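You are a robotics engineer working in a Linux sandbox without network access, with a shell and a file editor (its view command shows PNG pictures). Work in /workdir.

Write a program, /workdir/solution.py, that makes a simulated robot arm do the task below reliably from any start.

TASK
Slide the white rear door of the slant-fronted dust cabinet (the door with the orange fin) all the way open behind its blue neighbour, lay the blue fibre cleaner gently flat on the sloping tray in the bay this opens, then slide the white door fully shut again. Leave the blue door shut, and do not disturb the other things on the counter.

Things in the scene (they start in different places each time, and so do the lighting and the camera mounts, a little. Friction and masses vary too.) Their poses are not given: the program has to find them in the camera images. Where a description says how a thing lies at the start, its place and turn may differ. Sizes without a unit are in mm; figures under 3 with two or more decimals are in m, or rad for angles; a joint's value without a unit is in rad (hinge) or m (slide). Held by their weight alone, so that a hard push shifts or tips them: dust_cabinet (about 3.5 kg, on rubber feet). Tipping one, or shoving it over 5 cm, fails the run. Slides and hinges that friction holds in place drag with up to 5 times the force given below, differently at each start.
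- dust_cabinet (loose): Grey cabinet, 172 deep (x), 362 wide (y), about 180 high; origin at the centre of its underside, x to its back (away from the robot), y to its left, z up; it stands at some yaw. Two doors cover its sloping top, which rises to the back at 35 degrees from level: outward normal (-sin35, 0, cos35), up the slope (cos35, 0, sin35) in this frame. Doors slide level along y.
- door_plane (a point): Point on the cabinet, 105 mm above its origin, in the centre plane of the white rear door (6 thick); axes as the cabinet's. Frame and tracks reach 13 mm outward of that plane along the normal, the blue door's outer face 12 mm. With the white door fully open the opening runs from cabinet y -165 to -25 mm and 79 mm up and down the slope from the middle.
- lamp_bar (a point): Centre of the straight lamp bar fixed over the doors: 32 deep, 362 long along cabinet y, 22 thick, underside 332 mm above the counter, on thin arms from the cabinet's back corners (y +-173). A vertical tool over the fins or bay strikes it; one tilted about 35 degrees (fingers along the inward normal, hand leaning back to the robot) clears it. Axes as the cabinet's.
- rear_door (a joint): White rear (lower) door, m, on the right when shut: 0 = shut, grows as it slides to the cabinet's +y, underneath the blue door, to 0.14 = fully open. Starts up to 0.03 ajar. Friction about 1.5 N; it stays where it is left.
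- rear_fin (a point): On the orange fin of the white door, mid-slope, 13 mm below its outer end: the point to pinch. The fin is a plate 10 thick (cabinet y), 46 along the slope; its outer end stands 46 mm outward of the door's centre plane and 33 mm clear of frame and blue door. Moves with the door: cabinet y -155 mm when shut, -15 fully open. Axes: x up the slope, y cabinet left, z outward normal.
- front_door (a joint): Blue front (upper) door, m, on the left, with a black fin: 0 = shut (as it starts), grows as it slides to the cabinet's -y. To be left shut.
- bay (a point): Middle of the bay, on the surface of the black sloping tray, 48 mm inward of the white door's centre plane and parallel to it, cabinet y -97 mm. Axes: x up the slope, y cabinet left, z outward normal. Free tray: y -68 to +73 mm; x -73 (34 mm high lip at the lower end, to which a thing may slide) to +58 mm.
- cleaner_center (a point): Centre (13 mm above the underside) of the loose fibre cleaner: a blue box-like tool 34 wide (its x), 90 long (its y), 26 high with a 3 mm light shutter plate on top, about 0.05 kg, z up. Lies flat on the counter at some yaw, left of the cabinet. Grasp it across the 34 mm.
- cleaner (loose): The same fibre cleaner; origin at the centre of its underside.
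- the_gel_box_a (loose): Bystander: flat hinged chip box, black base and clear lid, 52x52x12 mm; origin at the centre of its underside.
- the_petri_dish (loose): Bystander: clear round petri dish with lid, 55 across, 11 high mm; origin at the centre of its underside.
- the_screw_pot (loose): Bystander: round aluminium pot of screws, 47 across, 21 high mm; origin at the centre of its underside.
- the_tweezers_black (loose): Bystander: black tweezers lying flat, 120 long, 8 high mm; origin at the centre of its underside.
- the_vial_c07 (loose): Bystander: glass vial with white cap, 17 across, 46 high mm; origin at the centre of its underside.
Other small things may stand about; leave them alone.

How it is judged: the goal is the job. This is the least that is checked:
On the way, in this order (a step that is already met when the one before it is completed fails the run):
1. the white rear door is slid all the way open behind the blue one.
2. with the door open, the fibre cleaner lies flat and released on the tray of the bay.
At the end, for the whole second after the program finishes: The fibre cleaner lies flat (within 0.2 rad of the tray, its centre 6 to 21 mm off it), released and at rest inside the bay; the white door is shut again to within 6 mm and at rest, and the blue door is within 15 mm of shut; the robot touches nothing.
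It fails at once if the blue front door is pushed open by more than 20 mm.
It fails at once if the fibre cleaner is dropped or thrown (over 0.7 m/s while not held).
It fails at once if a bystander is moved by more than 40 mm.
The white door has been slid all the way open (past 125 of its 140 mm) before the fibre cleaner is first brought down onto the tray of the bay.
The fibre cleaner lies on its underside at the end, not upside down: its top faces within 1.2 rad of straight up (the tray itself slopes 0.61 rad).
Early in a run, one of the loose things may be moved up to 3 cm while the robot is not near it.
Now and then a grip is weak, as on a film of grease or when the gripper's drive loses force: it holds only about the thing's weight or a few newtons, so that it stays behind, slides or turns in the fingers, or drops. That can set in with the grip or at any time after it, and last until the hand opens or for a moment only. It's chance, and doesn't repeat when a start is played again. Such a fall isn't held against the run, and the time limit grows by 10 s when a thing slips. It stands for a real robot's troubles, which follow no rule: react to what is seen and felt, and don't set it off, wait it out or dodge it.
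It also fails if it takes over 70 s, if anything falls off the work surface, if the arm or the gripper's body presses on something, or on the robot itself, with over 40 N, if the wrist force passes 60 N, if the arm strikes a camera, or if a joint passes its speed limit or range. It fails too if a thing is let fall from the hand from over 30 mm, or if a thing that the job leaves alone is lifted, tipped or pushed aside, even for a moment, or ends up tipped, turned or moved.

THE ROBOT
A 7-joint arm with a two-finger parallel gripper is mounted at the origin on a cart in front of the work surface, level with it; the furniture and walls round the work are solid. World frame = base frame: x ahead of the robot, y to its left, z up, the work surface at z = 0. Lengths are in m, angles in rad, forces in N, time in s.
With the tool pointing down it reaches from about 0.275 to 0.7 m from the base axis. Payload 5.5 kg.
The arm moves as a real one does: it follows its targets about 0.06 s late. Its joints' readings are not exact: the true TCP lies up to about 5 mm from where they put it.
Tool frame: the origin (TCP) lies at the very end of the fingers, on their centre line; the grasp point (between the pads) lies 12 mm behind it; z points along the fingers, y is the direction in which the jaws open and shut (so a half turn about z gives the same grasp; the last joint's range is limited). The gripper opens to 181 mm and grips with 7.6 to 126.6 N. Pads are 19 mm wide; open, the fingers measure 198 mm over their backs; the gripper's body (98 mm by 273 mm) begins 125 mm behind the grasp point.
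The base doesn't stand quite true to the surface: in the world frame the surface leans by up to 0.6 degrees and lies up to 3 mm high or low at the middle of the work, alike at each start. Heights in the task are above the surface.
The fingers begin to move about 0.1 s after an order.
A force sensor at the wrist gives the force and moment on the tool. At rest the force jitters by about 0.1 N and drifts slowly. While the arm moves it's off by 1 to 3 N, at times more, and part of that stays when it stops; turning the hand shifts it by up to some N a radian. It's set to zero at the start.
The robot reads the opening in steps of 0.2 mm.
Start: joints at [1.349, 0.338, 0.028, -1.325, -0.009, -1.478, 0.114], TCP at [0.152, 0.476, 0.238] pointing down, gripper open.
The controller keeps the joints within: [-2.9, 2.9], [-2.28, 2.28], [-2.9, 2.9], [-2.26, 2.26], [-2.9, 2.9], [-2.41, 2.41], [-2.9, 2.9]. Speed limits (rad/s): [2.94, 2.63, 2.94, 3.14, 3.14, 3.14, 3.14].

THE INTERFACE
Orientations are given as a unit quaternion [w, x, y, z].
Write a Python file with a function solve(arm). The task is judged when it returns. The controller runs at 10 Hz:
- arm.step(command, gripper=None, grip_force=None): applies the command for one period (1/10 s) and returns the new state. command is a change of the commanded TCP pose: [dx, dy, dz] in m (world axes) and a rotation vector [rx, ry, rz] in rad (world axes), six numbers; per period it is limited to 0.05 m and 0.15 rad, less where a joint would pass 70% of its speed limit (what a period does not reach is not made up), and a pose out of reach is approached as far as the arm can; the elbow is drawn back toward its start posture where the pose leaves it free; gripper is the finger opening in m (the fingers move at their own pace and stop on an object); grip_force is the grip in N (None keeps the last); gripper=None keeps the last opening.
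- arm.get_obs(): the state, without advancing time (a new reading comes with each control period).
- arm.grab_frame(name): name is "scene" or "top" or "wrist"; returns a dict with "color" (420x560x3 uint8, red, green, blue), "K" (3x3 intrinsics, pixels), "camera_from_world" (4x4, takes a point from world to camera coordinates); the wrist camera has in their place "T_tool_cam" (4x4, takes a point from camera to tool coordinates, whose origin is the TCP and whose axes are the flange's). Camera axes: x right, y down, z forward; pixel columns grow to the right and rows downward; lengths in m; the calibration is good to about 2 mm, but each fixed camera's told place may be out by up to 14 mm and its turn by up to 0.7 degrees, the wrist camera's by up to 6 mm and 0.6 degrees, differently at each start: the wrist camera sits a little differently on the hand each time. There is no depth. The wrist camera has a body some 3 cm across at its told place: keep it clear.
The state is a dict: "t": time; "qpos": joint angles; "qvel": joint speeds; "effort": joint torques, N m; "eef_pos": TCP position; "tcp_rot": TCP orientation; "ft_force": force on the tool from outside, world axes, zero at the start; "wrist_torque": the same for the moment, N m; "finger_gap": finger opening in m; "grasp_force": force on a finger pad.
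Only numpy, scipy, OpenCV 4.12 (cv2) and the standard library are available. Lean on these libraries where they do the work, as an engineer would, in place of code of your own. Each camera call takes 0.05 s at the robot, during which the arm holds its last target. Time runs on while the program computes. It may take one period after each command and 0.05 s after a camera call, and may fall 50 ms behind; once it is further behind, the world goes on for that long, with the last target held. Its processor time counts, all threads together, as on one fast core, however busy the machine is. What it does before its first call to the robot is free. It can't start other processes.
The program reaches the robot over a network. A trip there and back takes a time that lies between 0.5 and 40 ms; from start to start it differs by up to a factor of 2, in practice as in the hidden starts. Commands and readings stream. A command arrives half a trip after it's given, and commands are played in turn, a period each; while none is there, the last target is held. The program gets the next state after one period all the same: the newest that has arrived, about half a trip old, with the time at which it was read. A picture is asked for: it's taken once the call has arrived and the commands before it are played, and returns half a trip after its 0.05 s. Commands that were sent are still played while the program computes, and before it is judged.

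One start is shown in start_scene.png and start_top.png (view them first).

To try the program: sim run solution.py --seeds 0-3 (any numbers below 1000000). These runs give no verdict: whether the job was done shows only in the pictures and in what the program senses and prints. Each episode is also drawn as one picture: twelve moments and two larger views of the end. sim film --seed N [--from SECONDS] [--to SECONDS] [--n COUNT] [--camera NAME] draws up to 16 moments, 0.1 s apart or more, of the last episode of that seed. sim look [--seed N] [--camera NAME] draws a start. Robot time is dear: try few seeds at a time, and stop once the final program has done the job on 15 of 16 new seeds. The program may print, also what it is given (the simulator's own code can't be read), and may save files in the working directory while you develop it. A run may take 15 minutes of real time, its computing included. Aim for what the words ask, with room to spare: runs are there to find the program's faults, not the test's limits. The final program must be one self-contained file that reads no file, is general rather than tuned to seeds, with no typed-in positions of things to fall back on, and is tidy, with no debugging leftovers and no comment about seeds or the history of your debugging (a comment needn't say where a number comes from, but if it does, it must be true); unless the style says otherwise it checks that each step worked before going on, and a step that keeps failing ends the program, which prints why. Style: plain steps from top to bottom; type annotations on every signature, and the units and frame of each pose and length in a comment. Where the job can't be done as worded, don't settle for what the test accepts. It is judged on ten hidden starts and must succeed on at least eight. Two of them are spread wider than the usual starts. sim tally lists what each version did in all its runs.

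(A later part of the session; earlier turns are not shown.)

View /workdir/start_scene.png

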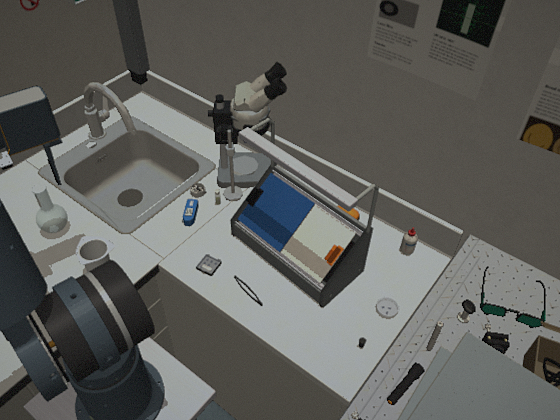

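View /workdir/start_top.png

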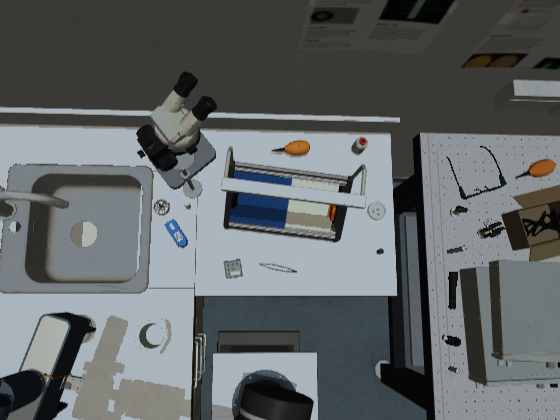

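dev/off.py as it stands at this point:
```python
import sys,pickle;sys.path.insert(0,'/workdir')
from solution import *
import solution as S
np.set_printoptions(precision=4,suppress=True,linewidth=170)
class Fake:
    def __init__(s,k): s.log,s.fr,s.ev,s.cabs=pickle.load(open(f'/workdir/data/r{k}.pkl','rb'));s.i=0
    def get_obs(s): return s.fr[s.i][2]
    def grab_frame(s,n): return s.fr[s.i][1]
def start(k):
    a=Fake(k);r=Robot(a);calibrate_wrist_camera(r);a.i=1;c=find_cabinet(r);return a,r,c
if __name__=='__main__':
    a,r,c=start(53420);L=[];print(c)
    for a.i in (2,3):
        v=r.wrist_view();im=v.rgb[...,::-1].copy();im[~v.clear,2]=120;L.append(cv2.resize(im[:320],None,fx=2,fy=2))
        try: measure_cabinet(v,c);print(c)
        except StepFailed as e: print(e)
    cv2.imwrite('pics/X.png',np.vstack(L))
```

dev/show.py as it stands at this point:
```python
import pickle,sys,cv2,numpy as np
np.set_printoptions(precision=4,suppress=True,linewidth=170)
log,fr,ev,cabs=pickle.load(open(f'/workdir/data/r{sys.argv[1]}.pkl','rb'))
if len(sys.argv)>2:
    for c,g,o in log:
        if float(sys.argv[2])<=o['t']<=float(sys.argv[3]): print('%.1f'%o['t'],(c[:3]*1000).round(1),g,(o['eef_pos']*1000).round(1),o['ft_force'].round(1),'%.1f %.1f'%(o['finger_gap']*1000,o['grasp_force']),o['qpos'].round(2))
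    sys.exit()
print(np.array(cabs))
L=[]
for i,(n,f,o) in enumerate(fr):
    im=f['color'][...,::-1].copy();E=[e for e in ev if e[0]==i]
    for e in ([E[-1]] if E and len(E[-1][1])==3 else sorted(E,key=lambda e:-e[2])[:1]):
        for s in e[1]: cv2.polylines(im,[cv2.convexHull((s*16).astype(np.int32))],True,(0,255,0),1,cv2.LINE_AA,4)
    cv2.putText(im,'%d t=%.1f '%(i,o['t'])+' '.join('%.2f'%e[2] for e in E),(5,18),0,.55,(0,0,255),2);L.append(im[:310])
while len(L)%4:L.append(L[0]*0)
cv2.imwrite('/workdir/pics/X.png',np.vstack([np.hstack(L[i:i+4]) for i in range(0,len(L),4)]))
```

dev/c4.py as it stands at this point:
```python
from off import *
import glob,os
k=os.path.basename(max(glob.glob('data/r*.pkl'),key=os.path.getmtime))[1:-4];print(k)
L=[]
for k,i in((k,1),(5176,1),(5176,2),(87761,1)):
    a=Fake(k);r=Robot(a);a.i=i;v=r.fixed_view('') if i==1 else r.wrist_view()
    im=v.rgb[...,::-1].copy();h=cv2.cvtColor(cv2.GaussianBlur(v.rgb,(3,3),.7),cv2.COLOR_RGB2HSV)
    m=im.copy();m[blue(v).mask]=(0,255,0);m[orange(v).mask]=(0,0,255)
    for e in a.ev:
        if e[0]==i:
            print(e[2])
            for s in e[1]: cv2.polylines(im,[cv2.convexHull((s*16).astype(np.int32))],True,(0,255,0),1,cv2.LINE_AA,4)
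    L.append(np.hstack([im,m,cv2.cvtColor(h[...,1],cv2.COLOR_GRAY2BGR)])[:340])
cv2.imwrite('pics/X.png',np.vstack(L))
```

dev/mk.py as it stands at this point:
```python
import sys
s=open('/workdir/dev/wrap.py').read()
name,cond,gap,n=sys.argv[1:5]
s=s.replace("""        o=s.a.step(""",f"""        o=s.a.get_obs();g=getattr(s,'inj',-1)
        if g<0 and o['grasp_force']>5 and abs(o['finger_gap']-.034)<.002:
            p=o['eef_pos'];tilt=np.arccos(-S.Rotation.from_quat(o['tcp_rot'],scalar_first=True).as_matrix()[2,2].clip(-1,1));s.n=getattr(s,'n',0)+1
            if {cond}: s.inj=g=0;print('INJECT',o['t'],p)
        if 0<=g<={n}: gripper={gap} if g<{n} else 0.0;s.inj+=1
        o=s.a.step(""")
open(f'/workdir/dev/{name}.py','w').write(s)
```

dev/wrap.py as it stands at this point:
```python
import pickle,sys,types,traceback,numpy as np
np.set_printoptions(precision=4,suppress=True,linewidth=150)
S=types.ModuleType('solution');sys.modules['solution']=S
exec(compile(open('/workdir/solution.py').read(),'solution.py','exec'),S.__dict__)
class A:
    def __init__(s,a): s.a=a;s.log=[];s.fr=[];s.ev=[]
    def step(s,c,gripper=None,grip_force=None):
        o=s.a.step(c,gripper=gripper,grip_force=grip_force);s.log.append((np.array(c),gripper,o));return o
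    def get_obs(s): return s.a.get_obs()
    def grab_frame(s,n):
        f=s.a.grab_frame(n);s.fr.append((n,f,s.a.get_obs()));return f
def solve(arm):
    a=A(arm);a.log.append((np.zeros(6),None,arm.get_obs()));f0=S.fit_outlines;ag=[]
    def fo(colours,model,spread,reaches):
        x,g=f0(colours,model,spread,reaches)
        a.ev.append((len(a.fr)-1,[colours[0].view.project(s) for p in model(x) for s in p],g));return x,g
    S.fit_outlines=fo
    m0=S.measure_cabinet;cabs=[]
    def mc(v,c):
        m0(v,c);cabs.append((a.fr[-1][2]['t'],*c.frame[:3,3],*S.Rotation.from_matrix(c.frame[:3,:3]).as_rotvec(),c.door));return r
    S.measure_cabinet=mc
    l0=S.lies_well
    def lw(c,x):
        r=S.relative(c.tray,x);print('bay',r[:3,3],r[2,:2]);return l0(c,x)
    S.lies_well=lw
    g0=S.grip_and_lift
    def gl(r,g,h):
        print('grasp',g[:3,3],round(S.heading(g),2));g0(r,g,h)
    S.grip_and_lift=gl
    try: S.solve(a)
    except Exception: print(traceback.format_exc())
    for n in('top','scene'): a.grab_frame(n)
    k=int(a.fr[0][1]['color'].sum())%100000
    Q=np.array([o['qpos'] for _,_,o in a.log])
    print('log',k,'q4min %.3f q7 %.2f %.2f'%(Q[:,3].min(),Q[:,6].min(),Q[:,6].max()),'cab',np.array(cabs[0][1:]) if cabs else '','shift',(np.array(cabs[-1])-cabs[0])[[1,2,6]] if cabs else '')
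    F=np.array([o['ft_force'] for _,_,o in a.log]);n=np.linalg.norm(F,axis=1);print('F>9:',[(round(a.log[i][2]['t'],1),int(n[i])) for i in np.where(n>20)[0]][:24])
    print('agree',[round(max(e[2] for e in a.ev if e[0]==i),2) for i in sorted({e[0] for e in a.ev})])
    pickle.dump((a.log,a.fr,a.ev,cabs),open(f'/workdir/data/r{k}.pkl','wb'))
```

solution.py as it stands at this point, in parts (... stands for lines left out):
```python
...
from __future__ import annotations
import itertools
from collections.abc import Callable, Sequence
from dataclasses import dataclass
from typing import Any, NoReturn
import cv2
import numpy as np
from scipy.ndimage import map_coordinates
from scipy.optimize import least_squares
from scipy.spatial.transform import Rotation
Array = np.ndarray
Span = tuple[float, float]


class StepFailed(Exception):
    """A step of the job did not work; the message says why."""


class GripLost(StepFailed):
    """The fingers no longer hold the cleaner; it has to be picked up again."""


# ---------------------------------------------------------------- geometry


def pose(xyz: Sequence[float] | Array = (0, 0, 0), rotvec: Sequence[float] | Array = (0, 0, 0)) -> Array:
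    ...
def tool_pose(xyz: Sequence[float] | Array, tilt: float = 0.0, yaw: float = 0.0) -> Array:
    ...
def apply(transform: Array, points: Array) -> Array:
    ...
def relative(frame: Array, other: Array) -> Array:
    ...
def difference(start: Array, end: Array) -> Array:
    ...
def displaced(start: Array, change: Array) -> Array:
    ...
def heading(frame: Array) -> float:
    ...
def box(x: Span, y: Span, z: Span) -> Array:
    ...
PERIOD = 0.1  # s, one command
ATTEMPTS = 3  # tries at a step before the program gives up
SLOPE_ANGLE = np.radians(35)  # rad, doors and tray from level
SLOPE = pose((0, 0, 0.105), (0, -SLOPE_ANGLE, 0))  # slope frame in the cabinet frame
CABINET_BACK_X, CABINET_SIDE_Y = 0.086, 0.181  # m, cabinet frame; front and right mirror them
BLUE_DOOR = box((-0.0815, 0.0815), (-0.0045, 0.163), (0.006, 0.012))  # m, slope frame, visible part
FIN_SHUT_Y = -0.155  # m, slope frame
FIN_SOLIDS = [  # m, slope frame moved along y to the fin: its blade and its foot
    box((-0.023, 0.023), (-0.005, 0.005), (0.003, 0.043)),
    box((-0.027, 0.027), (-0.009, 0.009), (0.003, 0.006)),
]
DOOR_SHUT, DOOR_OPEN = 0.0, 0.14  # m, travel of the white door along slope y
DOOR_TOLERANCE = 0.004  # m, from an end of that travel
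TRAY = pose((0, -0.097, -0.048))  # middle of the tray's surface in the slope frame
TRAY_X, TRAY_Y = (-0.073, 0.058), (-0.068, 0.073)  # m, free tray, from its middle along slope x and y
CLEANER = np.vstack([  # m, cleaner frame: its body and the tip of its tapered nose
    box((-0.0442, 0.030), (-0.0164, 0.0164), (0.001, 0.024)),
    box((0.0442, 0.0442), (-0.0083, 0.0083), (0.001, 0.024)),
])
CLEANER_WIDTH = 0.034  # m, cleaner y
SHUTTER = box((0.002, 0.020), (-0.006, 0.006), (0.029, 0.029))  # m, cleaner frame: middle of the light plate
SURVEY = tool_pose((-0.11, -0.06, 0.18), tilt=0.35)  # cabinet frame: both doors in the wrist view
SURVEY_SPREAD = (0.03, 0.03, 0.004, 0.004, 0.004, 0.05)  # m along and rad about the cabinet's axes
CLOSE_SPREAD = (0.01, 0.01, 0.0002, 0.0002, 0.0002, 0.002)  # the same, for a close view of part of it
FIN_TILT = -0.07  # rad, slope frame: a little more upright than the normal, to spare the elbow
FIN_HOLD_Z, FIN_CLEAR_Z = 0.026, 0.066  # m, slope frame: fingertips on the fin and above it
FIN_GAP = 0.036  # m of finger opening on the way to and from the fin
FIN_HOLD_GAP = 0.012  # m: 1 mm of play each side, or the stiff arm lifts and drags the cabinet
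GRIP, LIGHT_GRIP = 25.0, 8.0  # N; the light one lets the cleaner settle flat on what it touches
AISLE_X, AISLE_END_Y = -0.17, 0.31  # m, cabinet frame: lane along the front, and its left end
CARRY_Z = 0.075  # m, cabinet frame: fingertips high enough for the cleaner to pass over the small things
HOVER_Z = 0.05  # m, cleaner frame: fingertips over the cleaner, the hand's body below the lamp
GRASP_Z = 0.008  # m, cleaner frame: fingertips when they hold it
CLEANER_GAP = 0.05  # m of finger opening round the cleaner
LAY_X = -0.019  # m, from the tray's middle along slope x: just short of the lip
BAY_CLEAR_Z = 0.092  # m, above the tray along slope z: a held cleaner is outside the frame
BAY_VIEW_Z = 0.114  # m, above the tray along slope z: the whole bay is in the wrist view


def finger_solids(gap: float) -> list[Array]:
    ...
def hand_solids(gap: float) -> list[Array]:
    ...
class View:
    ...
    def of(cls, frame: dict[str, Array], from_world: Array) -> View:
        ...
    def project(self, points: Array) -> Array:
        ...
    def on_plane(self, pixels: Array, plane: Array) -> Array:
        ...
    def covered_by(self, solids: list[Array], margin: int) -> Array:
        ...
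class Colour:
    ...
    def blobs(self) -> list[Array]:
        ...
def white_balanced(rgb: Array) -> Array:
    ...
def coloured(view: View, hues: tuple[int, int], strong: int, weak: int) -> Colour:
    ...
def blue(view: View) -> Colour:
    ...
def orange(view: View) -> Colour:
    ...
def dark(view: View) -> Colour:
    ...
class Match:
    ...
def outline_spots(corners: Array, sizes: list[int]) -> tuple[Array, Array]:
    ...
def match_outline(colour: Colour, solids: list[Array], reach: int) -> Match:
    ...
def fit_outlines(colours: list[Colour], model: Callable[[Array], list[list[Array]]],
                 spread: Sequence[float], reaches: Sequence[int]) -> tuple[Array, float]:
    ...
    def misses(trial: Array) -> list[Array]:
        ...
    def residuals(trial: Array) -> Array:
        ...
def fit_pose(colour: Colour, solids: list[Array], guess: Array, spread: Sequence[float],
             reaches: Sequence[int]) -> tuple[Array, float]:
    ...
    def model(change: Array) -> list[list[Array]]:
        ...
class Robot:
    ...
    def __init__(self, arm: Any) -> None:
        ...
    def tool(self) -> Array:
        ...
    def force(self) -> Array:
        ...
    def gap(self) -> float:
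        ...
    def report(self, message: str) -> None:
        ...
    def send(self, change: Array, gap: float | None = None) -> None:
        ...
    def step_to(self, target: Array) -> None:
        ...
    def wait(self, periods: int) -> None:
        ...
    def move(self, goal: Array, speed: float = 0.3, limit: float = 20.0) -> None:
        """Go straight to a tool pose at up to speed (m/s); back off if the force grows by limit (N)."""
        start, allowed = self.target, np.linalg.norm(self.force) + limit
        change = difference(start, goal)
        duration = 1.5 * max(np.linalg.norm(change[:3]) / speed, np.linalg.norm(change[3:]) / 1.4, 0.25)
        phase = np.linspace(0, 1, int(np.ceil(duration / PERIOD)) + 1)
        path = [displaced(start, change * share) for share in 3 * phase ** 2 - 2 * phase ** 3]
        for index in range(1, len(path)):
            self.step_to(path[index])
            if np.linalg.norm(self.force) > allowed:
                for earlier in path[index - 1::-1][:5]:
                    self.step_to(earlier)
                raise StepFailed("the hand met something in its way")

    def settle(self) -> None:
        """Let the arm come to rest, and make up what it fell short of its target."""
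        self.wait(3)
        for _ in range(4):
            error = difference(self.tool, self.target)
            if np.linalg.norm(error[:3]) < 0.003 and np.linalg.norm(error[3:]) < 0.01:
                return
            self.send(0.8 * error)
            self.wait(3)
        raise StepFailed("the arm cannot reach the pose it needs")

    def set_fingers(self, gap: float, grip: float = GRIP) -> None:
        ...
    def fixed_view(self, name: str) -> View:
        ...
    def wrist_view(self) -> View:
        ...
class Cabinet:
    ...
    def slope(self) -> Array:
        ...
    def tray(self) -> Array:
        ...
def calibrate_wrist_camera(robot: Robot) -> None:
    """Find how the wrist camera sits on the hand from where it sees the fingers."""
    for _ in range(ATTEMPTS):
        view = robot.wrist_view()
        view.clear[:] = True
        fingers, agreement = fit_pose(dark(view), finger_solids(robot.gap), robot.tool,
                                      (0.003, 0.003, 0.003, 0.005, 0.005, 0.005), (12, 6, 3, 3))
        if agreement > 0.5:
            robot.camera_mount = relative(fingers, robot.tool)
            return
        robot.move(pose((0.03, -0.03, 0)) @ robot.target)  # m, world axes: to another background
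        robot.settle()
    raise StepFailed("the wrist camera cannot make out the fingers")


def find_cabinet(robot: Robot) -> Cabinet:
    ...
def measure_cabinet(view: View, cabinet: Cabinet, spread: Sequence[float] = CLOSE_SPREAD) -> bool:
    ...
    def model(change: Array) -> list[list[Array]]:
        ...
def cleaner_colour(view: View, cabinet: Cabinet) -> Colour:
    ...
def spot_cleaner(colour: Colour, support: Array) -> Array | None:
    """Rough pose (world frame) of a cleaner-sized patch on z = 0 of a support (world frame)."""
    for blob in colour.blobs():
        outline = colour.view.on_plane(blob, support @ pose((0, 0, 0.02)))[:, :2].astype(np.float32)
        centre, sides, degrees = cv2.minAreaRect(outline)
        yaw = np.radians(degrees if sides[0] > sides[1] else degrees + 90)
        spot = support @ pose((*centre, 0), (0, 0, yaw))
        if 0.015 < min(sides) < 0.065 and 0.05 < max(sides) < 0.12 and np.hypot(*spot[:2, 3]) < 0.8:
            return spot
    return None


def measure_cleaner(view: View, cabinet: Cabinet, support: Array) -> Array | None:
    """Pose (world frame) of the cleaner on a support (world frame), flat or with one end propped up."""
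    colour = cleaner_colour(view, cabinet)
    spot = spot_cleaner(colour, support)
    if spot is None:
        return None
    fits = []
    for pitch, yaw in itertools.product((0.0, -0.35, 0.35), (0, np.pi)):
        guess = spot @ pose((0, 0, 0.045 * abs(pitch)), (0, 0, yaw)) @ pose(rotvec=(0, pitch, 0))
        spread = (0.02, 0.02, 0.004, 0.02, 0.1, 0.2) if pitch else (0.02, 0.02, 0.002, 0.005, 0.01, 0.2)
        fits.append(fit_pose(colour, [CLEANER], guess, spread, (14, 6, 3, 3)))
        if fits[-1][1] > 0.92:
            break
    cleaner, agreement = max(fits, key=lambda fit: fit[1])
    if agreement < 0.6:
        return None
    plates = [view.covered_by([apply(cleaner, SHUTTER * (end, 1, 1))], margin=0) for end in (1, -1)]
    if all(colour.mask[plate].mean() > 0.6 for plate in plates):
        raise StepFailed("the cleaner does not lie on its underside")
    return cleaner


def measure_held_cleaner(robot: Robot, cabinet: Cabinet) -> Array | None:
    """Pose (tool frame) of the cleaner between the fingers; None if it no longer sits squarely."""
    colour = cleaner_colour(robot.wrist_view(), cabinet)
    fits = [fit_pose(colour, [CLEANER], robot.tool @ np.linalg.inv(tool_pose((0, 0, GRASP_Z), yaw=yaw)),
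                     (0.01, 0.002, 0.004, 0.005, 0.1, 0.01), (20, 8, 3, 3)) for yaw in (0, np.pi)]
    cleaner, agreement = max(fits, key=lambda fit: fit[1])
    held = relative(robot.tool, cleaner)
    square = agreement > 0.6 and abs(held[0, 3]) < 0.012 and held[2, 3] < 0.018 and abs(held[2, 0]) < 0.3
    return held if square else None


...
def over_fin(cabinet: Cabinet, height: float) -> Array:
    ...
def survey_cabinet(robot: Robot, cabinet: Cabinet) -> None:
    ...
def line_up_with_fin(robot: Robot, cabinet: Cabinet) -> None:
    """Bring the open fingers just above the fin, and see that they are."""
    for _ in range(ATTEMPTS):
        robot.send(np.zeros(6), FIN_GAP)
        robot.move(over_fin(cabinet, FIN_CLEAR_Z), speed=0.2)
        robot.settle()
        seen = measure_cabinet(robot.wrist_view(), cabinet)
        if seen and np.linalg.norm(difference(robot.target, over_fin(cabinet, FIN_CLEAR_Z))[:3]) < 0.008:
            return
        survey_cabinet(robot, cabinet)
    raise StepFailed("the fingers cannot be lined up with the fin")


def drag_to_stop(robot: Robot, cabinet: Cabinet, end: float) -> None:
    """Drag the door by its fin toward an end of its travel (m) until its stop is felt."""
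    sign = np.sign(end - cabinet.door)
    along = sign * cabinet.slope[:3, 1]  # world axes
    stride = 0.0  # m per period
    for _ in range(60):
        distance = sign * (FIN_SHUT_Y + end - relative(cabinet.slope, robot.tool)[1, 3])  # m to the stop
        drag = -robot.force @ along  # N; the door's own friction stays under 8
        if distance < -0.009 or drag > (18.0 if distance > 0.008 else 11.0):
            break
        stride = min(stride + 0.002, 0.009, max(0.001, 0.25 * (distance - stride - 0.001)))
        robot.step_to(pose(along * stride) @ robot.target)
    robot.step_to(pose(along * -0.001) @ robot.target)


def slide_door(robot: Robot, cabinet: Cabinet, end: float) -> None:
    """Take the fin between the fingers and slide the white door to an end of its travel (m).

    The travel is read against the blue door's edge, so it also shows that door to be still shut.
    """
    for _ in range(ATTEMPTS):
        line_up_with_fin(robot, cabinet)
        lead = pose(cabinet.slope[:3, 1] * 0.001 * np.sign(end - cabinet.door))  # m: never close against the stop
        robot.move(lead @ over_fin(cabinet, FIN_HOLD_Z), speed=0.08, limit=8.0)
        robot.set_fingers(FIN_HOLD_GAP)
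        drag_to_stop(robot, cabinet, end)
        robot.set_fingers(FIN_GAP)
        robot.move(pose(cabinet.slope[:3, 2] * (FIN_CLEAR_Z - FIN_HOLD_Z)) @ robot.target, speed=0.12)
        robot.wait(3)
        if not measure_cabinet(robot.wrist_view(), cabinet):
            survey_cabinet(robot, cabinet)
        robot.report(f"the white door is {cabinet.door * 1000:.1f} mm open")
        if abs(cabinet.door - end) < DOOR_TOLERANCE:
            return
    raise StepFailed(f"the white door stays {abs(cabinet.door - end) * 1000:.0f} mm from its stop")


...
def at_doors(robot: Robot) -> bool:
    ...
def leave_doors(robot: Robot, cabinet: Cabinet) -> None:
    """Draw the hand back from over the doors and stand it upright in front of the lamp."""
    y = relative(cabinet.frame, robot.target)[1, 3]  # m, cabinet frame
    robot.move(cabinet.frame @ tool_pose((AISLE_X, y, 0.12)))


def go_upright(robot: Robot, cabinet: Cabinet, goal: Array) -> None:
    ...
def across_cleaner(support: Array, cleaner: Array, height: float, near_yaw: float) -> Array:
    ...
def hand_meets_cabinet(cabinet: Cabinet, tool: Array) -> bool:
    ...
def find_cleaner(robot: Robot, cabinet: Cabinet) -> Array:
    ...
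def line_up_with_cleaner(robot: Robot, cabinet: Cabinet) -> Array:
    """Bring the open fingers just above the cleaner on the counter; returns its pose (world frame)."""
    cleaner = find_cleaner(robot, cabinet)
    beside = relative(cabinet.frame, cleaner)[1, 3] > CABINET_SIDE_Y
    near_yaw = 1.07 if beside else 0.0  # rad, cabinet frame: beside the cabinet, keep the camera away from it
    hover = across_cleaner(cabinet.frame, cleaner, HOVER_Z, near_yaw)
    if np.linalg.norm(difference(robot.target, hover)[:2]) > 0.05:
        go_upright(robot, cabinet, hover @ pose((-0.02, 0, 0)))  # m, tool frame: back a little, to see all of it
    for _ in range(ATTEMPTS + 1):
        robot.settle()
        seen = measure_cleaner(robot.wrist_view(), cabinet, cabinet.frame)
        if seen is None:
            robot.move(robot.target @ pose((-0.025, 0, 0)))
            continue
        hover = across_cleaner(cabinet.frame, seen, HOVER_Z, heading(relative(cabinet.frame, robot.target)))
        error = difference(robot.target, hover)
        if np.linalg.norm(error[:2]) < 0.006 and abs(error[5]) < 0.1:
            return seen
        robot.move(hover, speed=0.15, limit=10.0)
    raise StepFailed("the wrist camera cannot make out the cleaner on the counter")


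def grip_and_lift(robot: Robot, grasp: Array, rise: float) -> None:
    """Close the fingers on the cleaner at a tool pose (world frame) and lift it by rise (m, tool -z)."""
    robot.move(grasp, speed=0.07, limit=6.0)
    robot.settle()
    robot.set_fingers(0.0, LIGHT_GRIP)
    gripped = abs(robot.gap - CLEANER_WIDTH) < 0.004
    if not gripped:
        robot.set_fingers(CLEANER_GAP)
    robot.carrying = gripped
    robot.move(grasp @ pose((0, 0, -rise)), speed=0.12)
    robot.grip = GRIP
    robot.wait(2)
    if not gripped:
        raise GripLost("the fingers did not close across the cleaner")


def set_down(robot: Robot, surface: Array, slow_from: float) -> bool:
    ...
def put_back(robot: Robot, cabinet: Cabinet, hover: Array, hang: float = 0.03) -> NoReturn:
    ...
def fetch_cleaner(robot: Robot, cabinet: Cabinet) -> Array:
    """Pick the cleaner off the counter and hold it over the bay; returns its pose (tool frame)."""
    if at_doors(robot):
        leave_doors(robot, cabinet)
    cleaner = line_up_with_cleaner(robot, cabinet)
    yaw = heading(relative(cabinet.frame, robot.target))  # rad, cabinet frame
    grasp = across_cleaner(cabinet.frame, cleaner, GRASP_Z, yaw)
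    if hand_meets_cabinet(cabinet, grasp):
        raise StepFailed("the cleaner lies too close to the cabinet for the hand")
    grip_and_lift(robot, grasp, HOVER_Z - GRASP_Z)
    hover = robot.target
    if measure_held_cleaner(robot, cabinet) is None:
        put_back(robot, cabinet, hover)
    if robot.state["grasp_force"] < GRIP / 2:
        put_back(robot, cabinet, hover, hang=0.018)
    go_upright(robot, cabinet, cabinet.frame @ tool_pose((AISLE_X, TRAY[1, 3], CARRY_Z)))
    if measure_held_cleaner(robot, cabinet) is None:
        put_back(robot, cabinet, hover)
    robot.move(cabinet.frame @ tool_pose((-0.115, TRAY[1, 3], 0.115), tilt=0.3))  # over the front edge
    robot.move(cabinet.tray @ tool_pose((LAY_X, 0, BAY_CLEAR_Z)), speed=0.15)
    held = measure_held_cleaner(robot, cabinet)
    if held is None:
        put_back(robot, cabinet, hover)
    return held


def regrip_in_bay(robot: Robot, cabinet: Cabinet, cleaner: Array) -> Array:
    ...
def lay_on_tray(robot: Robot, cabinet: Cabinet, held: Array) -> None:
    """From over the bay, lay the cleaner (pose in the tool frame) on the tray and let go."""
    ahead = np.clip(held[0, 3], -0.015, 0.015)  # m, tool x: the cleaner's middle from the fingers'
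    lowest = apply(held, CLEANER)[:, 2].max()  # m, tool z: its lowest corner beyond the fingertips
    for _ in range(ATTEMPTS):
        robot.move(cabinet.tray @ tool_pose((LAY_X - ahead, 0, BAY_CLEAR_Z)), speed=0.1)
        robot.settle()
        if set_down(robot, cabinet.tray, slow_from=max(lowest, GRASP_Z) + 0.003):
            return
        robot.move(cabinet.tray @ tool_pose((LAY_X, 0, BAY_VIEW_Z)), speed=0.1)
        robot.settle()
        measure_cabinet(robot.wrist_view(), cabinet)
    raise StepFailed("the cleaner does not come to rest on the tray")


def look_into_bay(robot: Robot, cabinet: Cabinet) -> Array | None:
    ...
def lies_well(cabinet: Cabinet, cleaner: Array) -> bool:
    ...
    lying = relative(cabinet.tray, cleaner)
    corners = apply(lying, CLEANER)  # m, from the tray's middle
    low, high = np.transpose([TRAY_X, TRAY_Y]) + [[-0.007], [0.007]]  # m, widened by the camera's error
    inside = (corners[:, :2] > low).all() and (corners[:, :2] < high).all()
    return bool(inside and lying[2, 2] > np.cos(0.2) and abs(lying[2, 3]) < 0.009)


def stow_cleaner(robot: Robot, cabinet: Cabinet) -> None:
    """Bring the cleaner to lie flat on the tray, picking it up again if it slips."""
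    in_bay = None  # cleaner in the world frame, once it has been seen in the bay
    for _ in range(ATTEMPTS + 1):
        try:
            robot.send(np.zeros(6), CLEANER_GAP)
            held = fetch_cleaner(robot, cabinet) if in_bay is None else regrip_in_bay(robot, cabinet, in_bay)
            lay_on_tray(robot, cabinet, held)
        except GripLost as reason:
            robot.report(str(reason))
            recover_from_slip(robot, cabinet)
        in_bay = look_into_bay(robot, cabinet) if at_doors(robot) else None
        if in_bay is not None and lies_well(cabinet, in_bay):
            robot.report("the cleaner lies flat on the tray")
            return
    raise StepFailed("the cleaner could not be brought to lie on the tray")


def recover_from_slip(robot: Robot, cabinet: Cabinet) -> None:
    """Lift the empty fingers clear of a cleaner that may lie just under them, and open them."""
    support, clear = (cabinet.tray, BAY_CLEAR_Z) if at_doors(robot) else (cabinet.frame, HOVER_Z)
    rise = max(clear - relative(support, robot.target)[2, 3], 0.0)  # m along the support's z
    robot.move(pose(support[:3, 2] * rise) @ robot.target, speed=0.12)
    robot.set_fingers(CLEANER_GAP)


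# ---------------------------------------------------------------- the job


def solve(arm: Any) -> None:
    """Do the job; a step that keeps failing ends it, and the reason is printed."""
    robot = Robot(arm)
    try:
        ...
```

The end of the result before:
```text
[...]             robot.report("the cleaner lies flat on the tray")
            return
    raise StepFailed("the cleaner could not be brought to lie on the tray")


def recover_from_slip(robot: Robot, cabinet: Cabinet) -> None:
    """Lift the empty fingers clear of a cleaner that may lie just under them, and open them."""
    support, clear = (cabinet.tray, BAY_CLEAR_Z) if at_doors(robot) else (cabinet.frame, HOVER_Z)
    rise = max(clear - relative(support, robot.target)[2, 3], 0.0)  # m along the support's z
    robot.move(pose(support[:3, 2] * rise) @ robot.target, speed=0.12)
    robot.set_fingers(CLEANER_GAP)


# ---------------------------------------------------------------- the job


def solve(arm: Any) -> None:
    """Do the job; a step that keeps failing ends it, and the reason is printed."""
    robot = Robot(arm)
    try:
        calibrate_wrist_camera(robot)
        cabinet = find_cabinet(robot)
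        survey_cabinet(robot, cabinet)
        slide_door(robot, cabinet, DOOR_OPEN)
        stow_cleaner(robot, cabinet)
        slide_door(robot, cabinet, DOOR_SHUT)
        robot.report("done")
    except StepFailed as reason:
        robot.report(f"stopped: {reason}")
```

```bash
cd /workdir; python3 - <<'E'
s=open('solution.py').read()
def rep(a,b):
    global s
    assert s.count(a)==1,a
    s=s.replace(a,b)
rep("GRASP_Z = 0.008","GRASP_Z = 0.011")
rep("held[2, 3] < 0.018","held[2, 3] < 0.021")
rep("hang=0.018","hang=0.02")
rep("else 11.0)","else 12.5)")
rep('''class GripLost(''','''class Blocked(StepFailed):
    """The hand met something in its way."""


class GripLost(''')
rep('raise StepFailed("the hand met something in its way")','raise Blocked("the hand met something in its way")')
rep('''    def settle(self)''','''    def approach(self, goal: Array) -> bool:
        """Go slowly to a tool pose close to things; if anything is touched, go back and return false."""
        start = self.target
        try:
            self.move(goal, speed=0.07, limit=7.0)
        except Blocked:
            self.move(start, speed=0.1)
            return False
        return True

    def settle(self)''')
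rep('''        robot.move(lead @ over_fin(cabinet, FIN_HOLD_Z), speed=0.08, limit=8.0)
''','''        if not robot.approach(lead @ over_fin(cabinet, FIN_HOLD_Z)):
            robot.report("the fingers touched something on the way to the fin")
            survey_cabinet(robot, cabinet)
            continue
''')
rep('''    robot.move(grasp, speed=0.07, limit=6.0)
''','''    if not robot.approach(grasp):
        raise GripLost("the fingers touched something on the way to the cleaner")
''')
rep('"""The fingers no longer hold the cleaner; it has to be picked up again."""','"""The fingers do not hold the cleaner; it has to be picked up afresh."""')
rep('''    if np.linalg.norm(difference(robot.target, hover)[:2]) > 0.05:
''','''    away = difference(robot.target, hover)
    if np.linalg.norm(away[:2]) > 0.05 or abs(away[5]) > 0.4:
''')
i=s.index("    for _ in range(ATTEMPTS):\n        robot.move(cabinet.tray @ tool_pose((LAY_X - ahead");j=s.index('    raise StepFailed("the cleaner does not come to rest')
s=s[:i]+'''    for _ in range(ATTEMPTS):
        robot.settle()
        if measure_cabinet(robot.wrist_view(), cabinet):
            robot.move(cabinet.tray @ tool_pose((LAY_X - ahead, 0, BAY_CLEAR_Z)), speed=0.1)
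            robot.settle()
            if set_down(robot, cabinet.tray, slow_from=max(lowest, GRASP_Z) + 0.003):
                return
        robot.move(cabinet.tray @ tool_pose((LAY_X, 0, BAY_VIEW_Z)), speed=0.1)
'''+s[j:]
rep("the cleaner does not come to rest on the tray","the way down to the tray is not clear")
i=s.index("def recover_from_slip");j=s.index("# ---------------------------------------------------------------- the job")
f=s[i:j];s=s[:i]+s[j:];k=s.index("def stow_cleaner");s=s[:k]+f+s[k:]
rep("robot.move(robot.target @ pose((-0.025, 0, 0)))","robot.move(robot.target @ pose((-0.025, 0, 0)))  # m, tool frame: it may be hidden under the hand")
rep('''        if fits[-1][1] > 0.92:
''','''        if fits[-1][1] > 0.92:  # no other guess will do better
''')
rep('''    plates = [view''','''    plates = [view''')
rep("    fits = []\n    for pitch, yaw in itertools.product((0.0, -0.35, 0.35), (0, np.pi)):\n","    fits = []\n    for pitch, yaw in itertools.product((0.0, -0.35, 0.35), (0, np.pi)):  # rad, about the spot's y and z\n")
rep("# no other guess will do better","# good enough to skip the other guesses")
rep('''    cleaner, agreement = max(fits, key=lambda fit: fit[1])
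    held = relative(robot.tool, cleaner)
''','''    cleaner, agreement = max(fits, key=lambda fit: fit[1])
    held = relative(robot.tool, cleaner)  # x, z: m that it has slid; held[2, 0]: sine of its pitch
''')
rep("# x, z: m that it has slid; held[2, 0]: sine of its pitch","# m, tool frame; held[2, 0] is the sine of its pitch")
rep("tilt=0.3))  # over the front edge","tilt=0.3))  # m: over the front edge")
rep("        if 0.015 < min(sides) < 0.065 and 0.05 < max(sides) < 0.12 and np.hypot(*spot[:2, 3]) < 0.8:\n","        within_reach = np.hypot(*spot[:2, 3]) < 0.8  # m from the base axis\n        if within_reach and 0.015 < min(sides) < 0.065 and 0.05 < max(sides) < 0.12:  # m\n")
rep("    robot.move(cabinet.frame @ tool_pose((AISLE_X, y, 0.12)))","    robot.move(cabinet.frame @ tool_pose((AISLE_X, y, 0.12)))  # m, cabinet frame")
open('solution.py','w').write(s)
E
cat > dev/c8.py <<'E'
from off import *
import glob
for p in sorted(glob.glob('data/r*.pkl')):
    a=Fake(p[6:-4]);r=Robot(a);calibrate_wrist_camera(r)
    for a.i,(n,fr,o) in enumerate(a.fr):
        cs=[c for c in a.cabs if c[0]<o['t']]
        if n!='wrist' or not cs or abs(o['finger_gap']-.034)>.002: continue
        v=r.wrist_view()
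        if r.tool[2,2]<-.9: continue
        T=pose(cs[-1][1:4],cs[-1][4:7]);out=[]
        for d in((0,0),(.03,0),(-.03,0),(0,.03),(0,-.03),(.02,-.02)):
            c=Cabinet(T@pose((*d,0)),.14);ok=measure_cabinet(v,c);out.append((relative(T,c.frame)[:2,3]*1000).round().astype(int).tolist() if ok else None)
        print(p,out,round(c.door,4))
E
python3 dev/c8.py
```

```text
data/r1123.pkl [[1, 0], [1, 0], [1, 0], [1, 0], [1, 0], [1, 0]] 0.1392
data/r31131.pkl [[1, 1], [1, 1], [1, 1], [1, 1], [1, 1], [1, 1]] 0.139
data/r33131.pkl [[2, 1], [2, 1], [2, 1], [2, 1], [2, 1], [2, 1]] 0.1396
data/r35788.pkl [[3, 1], [3, 1], [3, 1], [3, 1], [3, 1], [3, 1]] 0.1389
data/r40974.pkl [[2, 0], [2, 0], [2, 0], [2, 0], [2, 0], [2, 0]] 0.1392
data/r42891.pkl [[2, 0], [2, 0], [2, 0], [2, 0], [2, 0], [2, 0]] 0.1392
data/r43338.pkl [[2, 0], [2, 0], [2, 0], [2, 0], [2, 0], [2, 0]] 0.1391
data/r45605.pkl [[2, 0], [2, 0], [2, 0], [2, 0], [2, 0], [2, 0]] 0.1391
data/r47133.pkl [[2, 1], [2, 1], [2, 0], [2, 1], [2, 0], [2, 0]] 0.1392
data/r5176.pkl [[2, 0], [2, 0], [2, 0], [2, 0], [2, 0], [2, 0]] 0.1392
data/r53420.pkl [[-1, 2], [-1, 2], [-1, 2], [-1, 2], [-1, 2], [-1, 2]] 0.1394
data/r61458.pkl [[1, 0], [1, 0], [1, 0], [1, 0], [1, 0], [1, 0]] 0.1392
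data/r63346.pkl [[2, 1], [2, 1], [2, 1], [2, 1], [2, 1], [2, 1]] 0.1391
data/r68023.pkl [[1, 0], [1, 0], [1, 0], [1, 0], [1, 0], [1, 0]] 0.1394
data/r83109.pkl [[2, 0], [2, 0], [2, 0], [2, 0], [2, 0], [2, 0]] 0.1398
data/r87761.pkl [[1, 1], [1, 1], [1, 1], [1, 1], [1, 1], [1, 1]] 0.1391
```

```bash
cd /workdir; python3 - <<'E'
s=open('dev/wrap.py').read()
s=s.replace("    try: S.solve(a)","""    h0=S.measure_held_cleaner;n=[0]
    def mh(r,c):
        n[0]+=1;return None if n[0]==3 else h0(r,c)
    S.measure_held_cleaner=mh
    try: S.solve(a)""")
open('dev/ih.py','w').write(s)
E
sim run dev/ih.py --seeds 21
```

```text
seed 21: ran (18.25 s)
  peaks (forces smoothed over 0.04 s; joint_speed as a share of its limit): {'wrist_N': 35.96, 'joint_speed': 0.42}
  printed:
    11.1 s: the white door is 139.6 mm open
    16.8 s: stopped: the hand met something in its way
    log 67495 q4min -1.957 q7 -1.22 0.51 cab [ 0.5719 -0.0994  0.0007  0.0006 -0.0027  0.0602  0.0026] shift [ 0.0202 -0.0009  0.0006]
    F>9: [(16.3, 49), (16.4, 20)]
    agree [0.72, 0.92, 0.85, 0.92, 0.92, 0.97, 0.88]
seed 21 drawn, picture: /workdir/pics/film_37_21.png
1 run
```

```bash
cd /workdir; python3 dev/show.py 67495 11 17 | cut -c1-140;python3 dev/show.py 67495; sim film --seed 21 --from 14 --to 17 --n 12
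```

View /workdir/pics/film_37_21.png

```text
11.2 [0. 0. 0.] 0.05 [ 554.5 -116.4  160.2] [ 0.3 -0.1 -0.1] 36.1 0.0 [-0.09  0.16 -0.17 -1.95  0.37 -0.54 -0.59]
11.2 [-7.3 -0.4 -2.2] None [ 549.9 -116.9  157.1] [ 1.4 -1.3  1.1] 45.2 0.0 [-0.09  0.16 -0.17 -1.95  0.36 -0.55 -0.57]
11.3 [-18.8  -1.1  -5.6] None [ 534.5 -114.6  149.4] [ 0.4  0.9 -1.3] 49.4 0.0 [-0.08  0.17 -0.17 -1.94  0.31 -0.6  -0.52]
11.4 [-25.6  -1.6  -7.6] None [ 514.3 -116.   144.7] [ 0.   0.3 -0.7] 49.9 0.0 [-0.06  0.18 -0.18 -1.9   0.24 -0.7  -0.45]
11.6 [-27.9  -1.7  -8.3] None [ 488.7 -118.5  138.5] [1.4 1.7 0.6] 49.9 0.0 [-0.05  0.21 -0.19 -1.84  0.17 -0.82 -0.38]
11.7 [-25.6  -1.6  -7.6] None [ 460.8 -123.2  131.1] [ 0.1  0.4 -0.6] 49.9 0.0 [-0.04  0.25 -0.19 -1.79  0.12 -0.94 -0.33]
11.8 [-18.8  -1.1  -5.6] None [ 437.2 -125.   123.5] [ 0.2  0.5 -0.1] 49.9 0.0 [-0.04  0.3  -0.18 -1.74  0.08 -1.03 -0.3 ]
11.8 [-7.3 -0.4 -2.2] None [ 422.3 -124.1  117.4] [ 0.3  0.1 -0.5] 49.9 0.0 [-0.04  0.33 -0.17 -1.72  0.07 -1.09 -0.29]
11.9 [0. 0. 0.] None [ 417.4 -123.5  115.1] [-0.2 -0.1 -0.8] 49.9 0.0 [-0.04  0.34 -0.16 -1.71  0.06 -1.11 -0.28]
12.1 [0. 0. 0.] None [ 418.3 -123.9  116. ] [0.1 0.1 0.4] 49.9 0.0 [-0.04  0.34 -0.16 -1.71  0.06 -1.11 -0.28]
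12.2 [-0.3  4.1 -0.6] None [ 421.  -123.9  118.8] [-0.1 -0.5 -0.2] 49.9 0.0 [-0.05  0.33 -0.16 -1.71  0.06 -1.11 -0.28]
12.3 [-0.7 11.6 -1.6] None [ 423.3 -120.3  120.4] [ 0.4 -2.2  0.7] 49.9 0.0 [-0.04  0.33 -0.15 -1.71  0.05 -1.11 -0.26]
12.4 [-1.1 17.9 -2.5] None [ 424.2 -106.6  119. ] [ 0.7 -1.5  0.6] 49.9 0.0 [-0.01  0.32 -0.15 -1.72  0.05 -1.1  -0.22]
12.5 [-1.4 23.1 -3.2] None [422.5 -86.1 116.1] [-0.5 -1.3  0.2] 49.9 0.0 [ 0.03  0.31 -0.14 -1.75  0.05 -1.08 -0.18]
12.6 [-1.6 27.1 -3.8] None [421.2 -61.3 112.9] [-0.9 -1.5  0.2] 49.9 0.0 [ 0.09  0.3  -0.13 -1.77  0.04 -1.07 -0.12]
12.7 [-1.8 30.  -4.2] None [419.8 -32.9 109.3] [ 0.3 -0.   0. ] 49.9 0.0 [ 0.14  0.29 -0.12 -1.8   0.04 -1.06 -0.04]
12.8 [-1.9 31.7 -4.4] None [418.   -1.8 105.2] [ 1.   0.9 -0.2] 49.9 0.0 [ 0.21  0.28 -0.11 -1.82  0.03 -1.04  0.03]
12.9 [-2.  32.3 -4.5] None [416.2  30.6 100.9] [ 0.7 -0.4 -1. ] 49.9 0.0 [ 0.27  0.28 -0.09 -1.83  0.03 -1.03  0.12]
13.0 [-1.9 31.7 -4.4] None [415.   63.6  98.1] [ 0.4 -0.8  0.1] 49.9 0.0 [ 0.34  0.28 -0.07 -1.84  0.02 -1.02  0.2 ]
13.1 [-1.8 30.  -4.2] None [413.4  95.4  94.9] [-0.3  0.9  1.1] 49.9 0.0 [ 0.4   0.29 -0.05 -1.84  0.02 -1.01  0.28]
13.2 [-1.6 27.1 -3.8] None [408.  123.5  89.2] [-0.6 -0.4  0.9] 49.9 0.0 [ 0.45  0.3  -0.04 -1.84  0.01 -1.    0.35]
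13.3 [-1.4 23.1 -3.2] None [404.  148.4  84.1] [-0.1  0.7 -0.8] 49.9 0.0 [ 0.49  0.31 -0.02 -1.83  0.01 -0.99  0.41]
13.4 [-1.1 17.9 -2.5] None [403.  170.3  81. ] [ 0.4  1.3 -0.4] 49.9 0.0 [ 0.53  0.33 -0.01 -1.82  0.01 -0.99  0.46]
13.5 [-0.7 11.6 -1.6] None [402.1 186.5  78.7] [-0.4  1.1 -0.5] 49.9 0.0 [ 0.56  0.34 -0.01 -1.81  0.   -0.99  0.49]
13.6 [-0.3  4.1 -0.6] None [402.3 196.3  77. ] [-0.3  1.1 -0. ] 49.9 0.0 [ 0.58  0.35 -0.   -1.8   0.   -0.99  0.51]
13.7 [0. 0. 0.] None [402.6 199.5  75.8] [ 0.1  0.4 -0. ] 49.9 0.0 [ 0.58  0.36 -0.   -1.79  0.   -0.99  0.51]
13.8 [0. 0. 0.] None [402.7 199.6  75.5] [ 0.3 -0.4  0. ] 49.9 0.0 [ 0.58  0.36 -0.   -1.79  0.   -0.99  0.49]
13.9 [0. 0. 0.] None [403.5 199.1  75.5] [ 0.8 -0.8 -0. ] 49.9 0.0 [ 0.58  0.36 -0.   -1.79 -0.   -0.99  0.44]
14.0 [0. 0. 0.] None [404.4 200.   75.2] [ 1.   0.2 -0.1] 49.9 0.0 [ 0.57  0.36  0.01 -1.79 -0.01 -0.99  0.38]
14.1 [0. 0. 0.] None [405.9 201.4  75.3] [ 0.9 -0.2  0.4] 49.9 0.0 [ 0.56  0.36  0.02 -1.79 -0.01 -0.99  0.3 ]
14.2 [0. 0. 0.] None [406.6 201.8  75.5] [0.2 0.3 0.3] 49.9 0.0 [ 0.55  0.35  0.04 -1.8  -0.02 -0.99  0.2 ]
14.3 [0. 0. 0.] None [406.4 201.7  75.5] [-0.6 -0.4  0.8] 49.9 0.0 [ 0.54  0.35  0.05 -1.8  -0.02 -0.99  0.09]
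14.4 [0. 0. 0.] None [406.4 201.7  75.6] [-0.  -0.  -0.3] 49.9 0.0 [ 0.52  0.34  0.07 -1.81 -0.03 -0.99 -0.03]
14.5 [0. 0. 0.] None [406.4 201.8  75.6] [0.3 0.2 0.3] 49.9 0.0 [ 0.51  0.34  0.09 -1.81 -0.04 -0.99 -0.16]
14.6 [0. 0. 0.] None [406.4 201.8  75.6] [-0.   0.3 -0.4] 49.9 0.0 [ 0.49  0.34  0.11 -1.82 -0.04 -0.99 -0.29]
14.7 [0. 0. 0.] None [406.4 201.8  75.6] [-0.1 -0.4  0.2] 49.9 0.0 [ 0.48  0.33  0.12 -1.82 -0.05 -0.99 -0.42]
14.8 [0. 0. 0.] None [406.4 201.8  75.6] [-0.2  0.1 -0.2] 49.9 0.0 [ 0.47  0.33  0.14 -1.83 -0.05 -0.99 -0.55]
14.9 [0. 0. 0.] None [406.4 201.9  75.6] [-0.2  0.1  0.4] 49.9 0.0 [ 0.46  0.32  0.15 -1.83 -0.06 -0.98 -0.67]
15.0 [0. 0. 0.] None [406.4 201.9  75.6] [0.6 0.3 0.4] 49.9 0.0 [ 0.45  0.32  0.17 -1.84 -0.06 -0.98 -0.79]
15.1 [0. 0. 0.] None [406.4 201.9  75.6] [0.1 0.3 0.1] 49.9 0.0 [ 0.44  0.32  0.18 -1.84 -0.06 -0.98 -0.89]
15.2 [0. 0. 0.] None [406.4 202.   75.6] [-0.   0.3  0.2] 49.9 0.0 [ 0.43  0.32  0.18 -1.84 -0.07 -0.98 -0.98]
15.3 [0. 0. 0.] None [406.4 202.   75.6] [ 0.2  0.6 -0.1] 49.9 0.0 [ 0.43  0.32  0.19 -1.84 -0.07 -0.98 -1.06]
15.4 [0. 0. 0.] None [406.4 202.   75.6] [ 0.6 -0.7 -0.3] 49.9 0.0 [ 0.43  0.32  0.19 -1.84 -0.07 -0.98 -1.11]
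15.5 [0. 0. 0.] None [406.3 202.2  75.6] [ 0.3  0.6 -0.1] 49.9 0.0 [ 0.43  0.32  0.19 -1.84 -0.07 -0.98 -1.15]
15.6 [ 6.1  1.4 -1.1] None [406.4 200.6  75.6] [-1.5 -0.5 -0.2] 49.9 0.0 [ 0.44  0.32  0.18 -1.84 -0.07 -0.98 -1.16]
15.7 [16.2  3.8 -2.8] None [414.6 201.6  75.4] [ 0.1 -0.8  1.5] 49.9 0.0 [ 0.44  0.33  0.17 -1.82 -0.07 -0.99 -1.17]
15.8 [22.9  5.4 -4. ] None [432.5 209.1  73.3] [-1.1  1.   1. ] 49.9 0.0 [ 0.43  0.37  0.17 -1.77 -0.07 -1.   -1.18]
15.9 [26.2  6.2 -4.6] None [457.1 212.9  68.4] [-0.8  0.4 -0. ] 49.9 0.0 [ 0.42  0.43  0.17 -1.7  -0.08 -1.02 -1.19]
16.0 [26.2  6.2 -4.6] None [483.6 217.5  62.7] [ 0.3 -0.1 -0.8] 49.9 0.0 [ 0.4   0.49  0.17 -1.61 -0.09 -1.04 -1.19]
16.1 [22.9  5.4 -4. ] None [509.  223.8  57.3] [ 0.8  0.3 -0.1] 49.9 0.0 [ 0.39  0.54  0.18 -1.53 -0.11 -1.07 -1.2 ]
16.2 [16.2  3.8 -2.8] None [530.  229.1  52.6] [ 1.6  1.4 -0.6] 49.9 0.0 [ 0.38  0.59  0.19 -1.46 -0.12 -1.09 -1.21]
16.3 [ 6.1  1.4 -1.1] None [542.5 232.   49. ] [-42.5 -24.5   9.6] 49.9 0.0 [ 0.37  0.62  0.2  -1.42 -0.13 -1.11 -1.21]
16.4 [-6.1 -1.4  1.1] None [541.5 230.4  46.8] [-16.2 -10.9  -6. ] 49.9 0.0 [ 0.37  0.63  0.2  -1.41 -0.13 -1.12 -1.21]
16.5 [-16.2  -3.8   2.8] None [539.2 230.9  48.4] [ 3.1  1.2 -0.3] 49.9 0.0 [ 0.38  0.62  0.19 -1.42 -0.12 -1.11 -1.21]
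16.6 [-22.9  -5.4   4. ] None [520.3 226.2  51.3] [ 1.2  0.  -0.3] 49.9 0.0 [ 0.39  0.58  0.17 -1.48 -0.11 -1.09 -1.22]
16.7 [-26.2  -6.2   4.6] None [496.1 219.8  56.8] [ 0.2 -0.7  0.5] 49.9 0.0 [ 0.42  0.53  0.15 -1.56 -0.09 -1.06 -1.22]
16.8 [-26.2  -6.2   4.6] None [469.9 213.7  63. ] [-0.7  0.3  0.8] 49.9 0.0 [ 0.44  0.47  0.12 -1.64 -0.07 -1.03 -1.22]
[[ 3.35    0.5719 -0.0994  0.0007  0.0006 -0.0027  0.0602  0.0026]
 [ 4.1167  0.5914 -0.0999 -0.0005  0.0005 -0.0008  0.0607  0.0028]
 [ 5.5833  0.5915 -0.1006 -0.0005  0.0005 -0.0008  0.0611  0.0023]
 [11.05    0.5921 -0.1003 -0.0003  0.0005 -0.0008  0.0608  0.1396]]
picture: /workdir/pics/part_2_21.png
```

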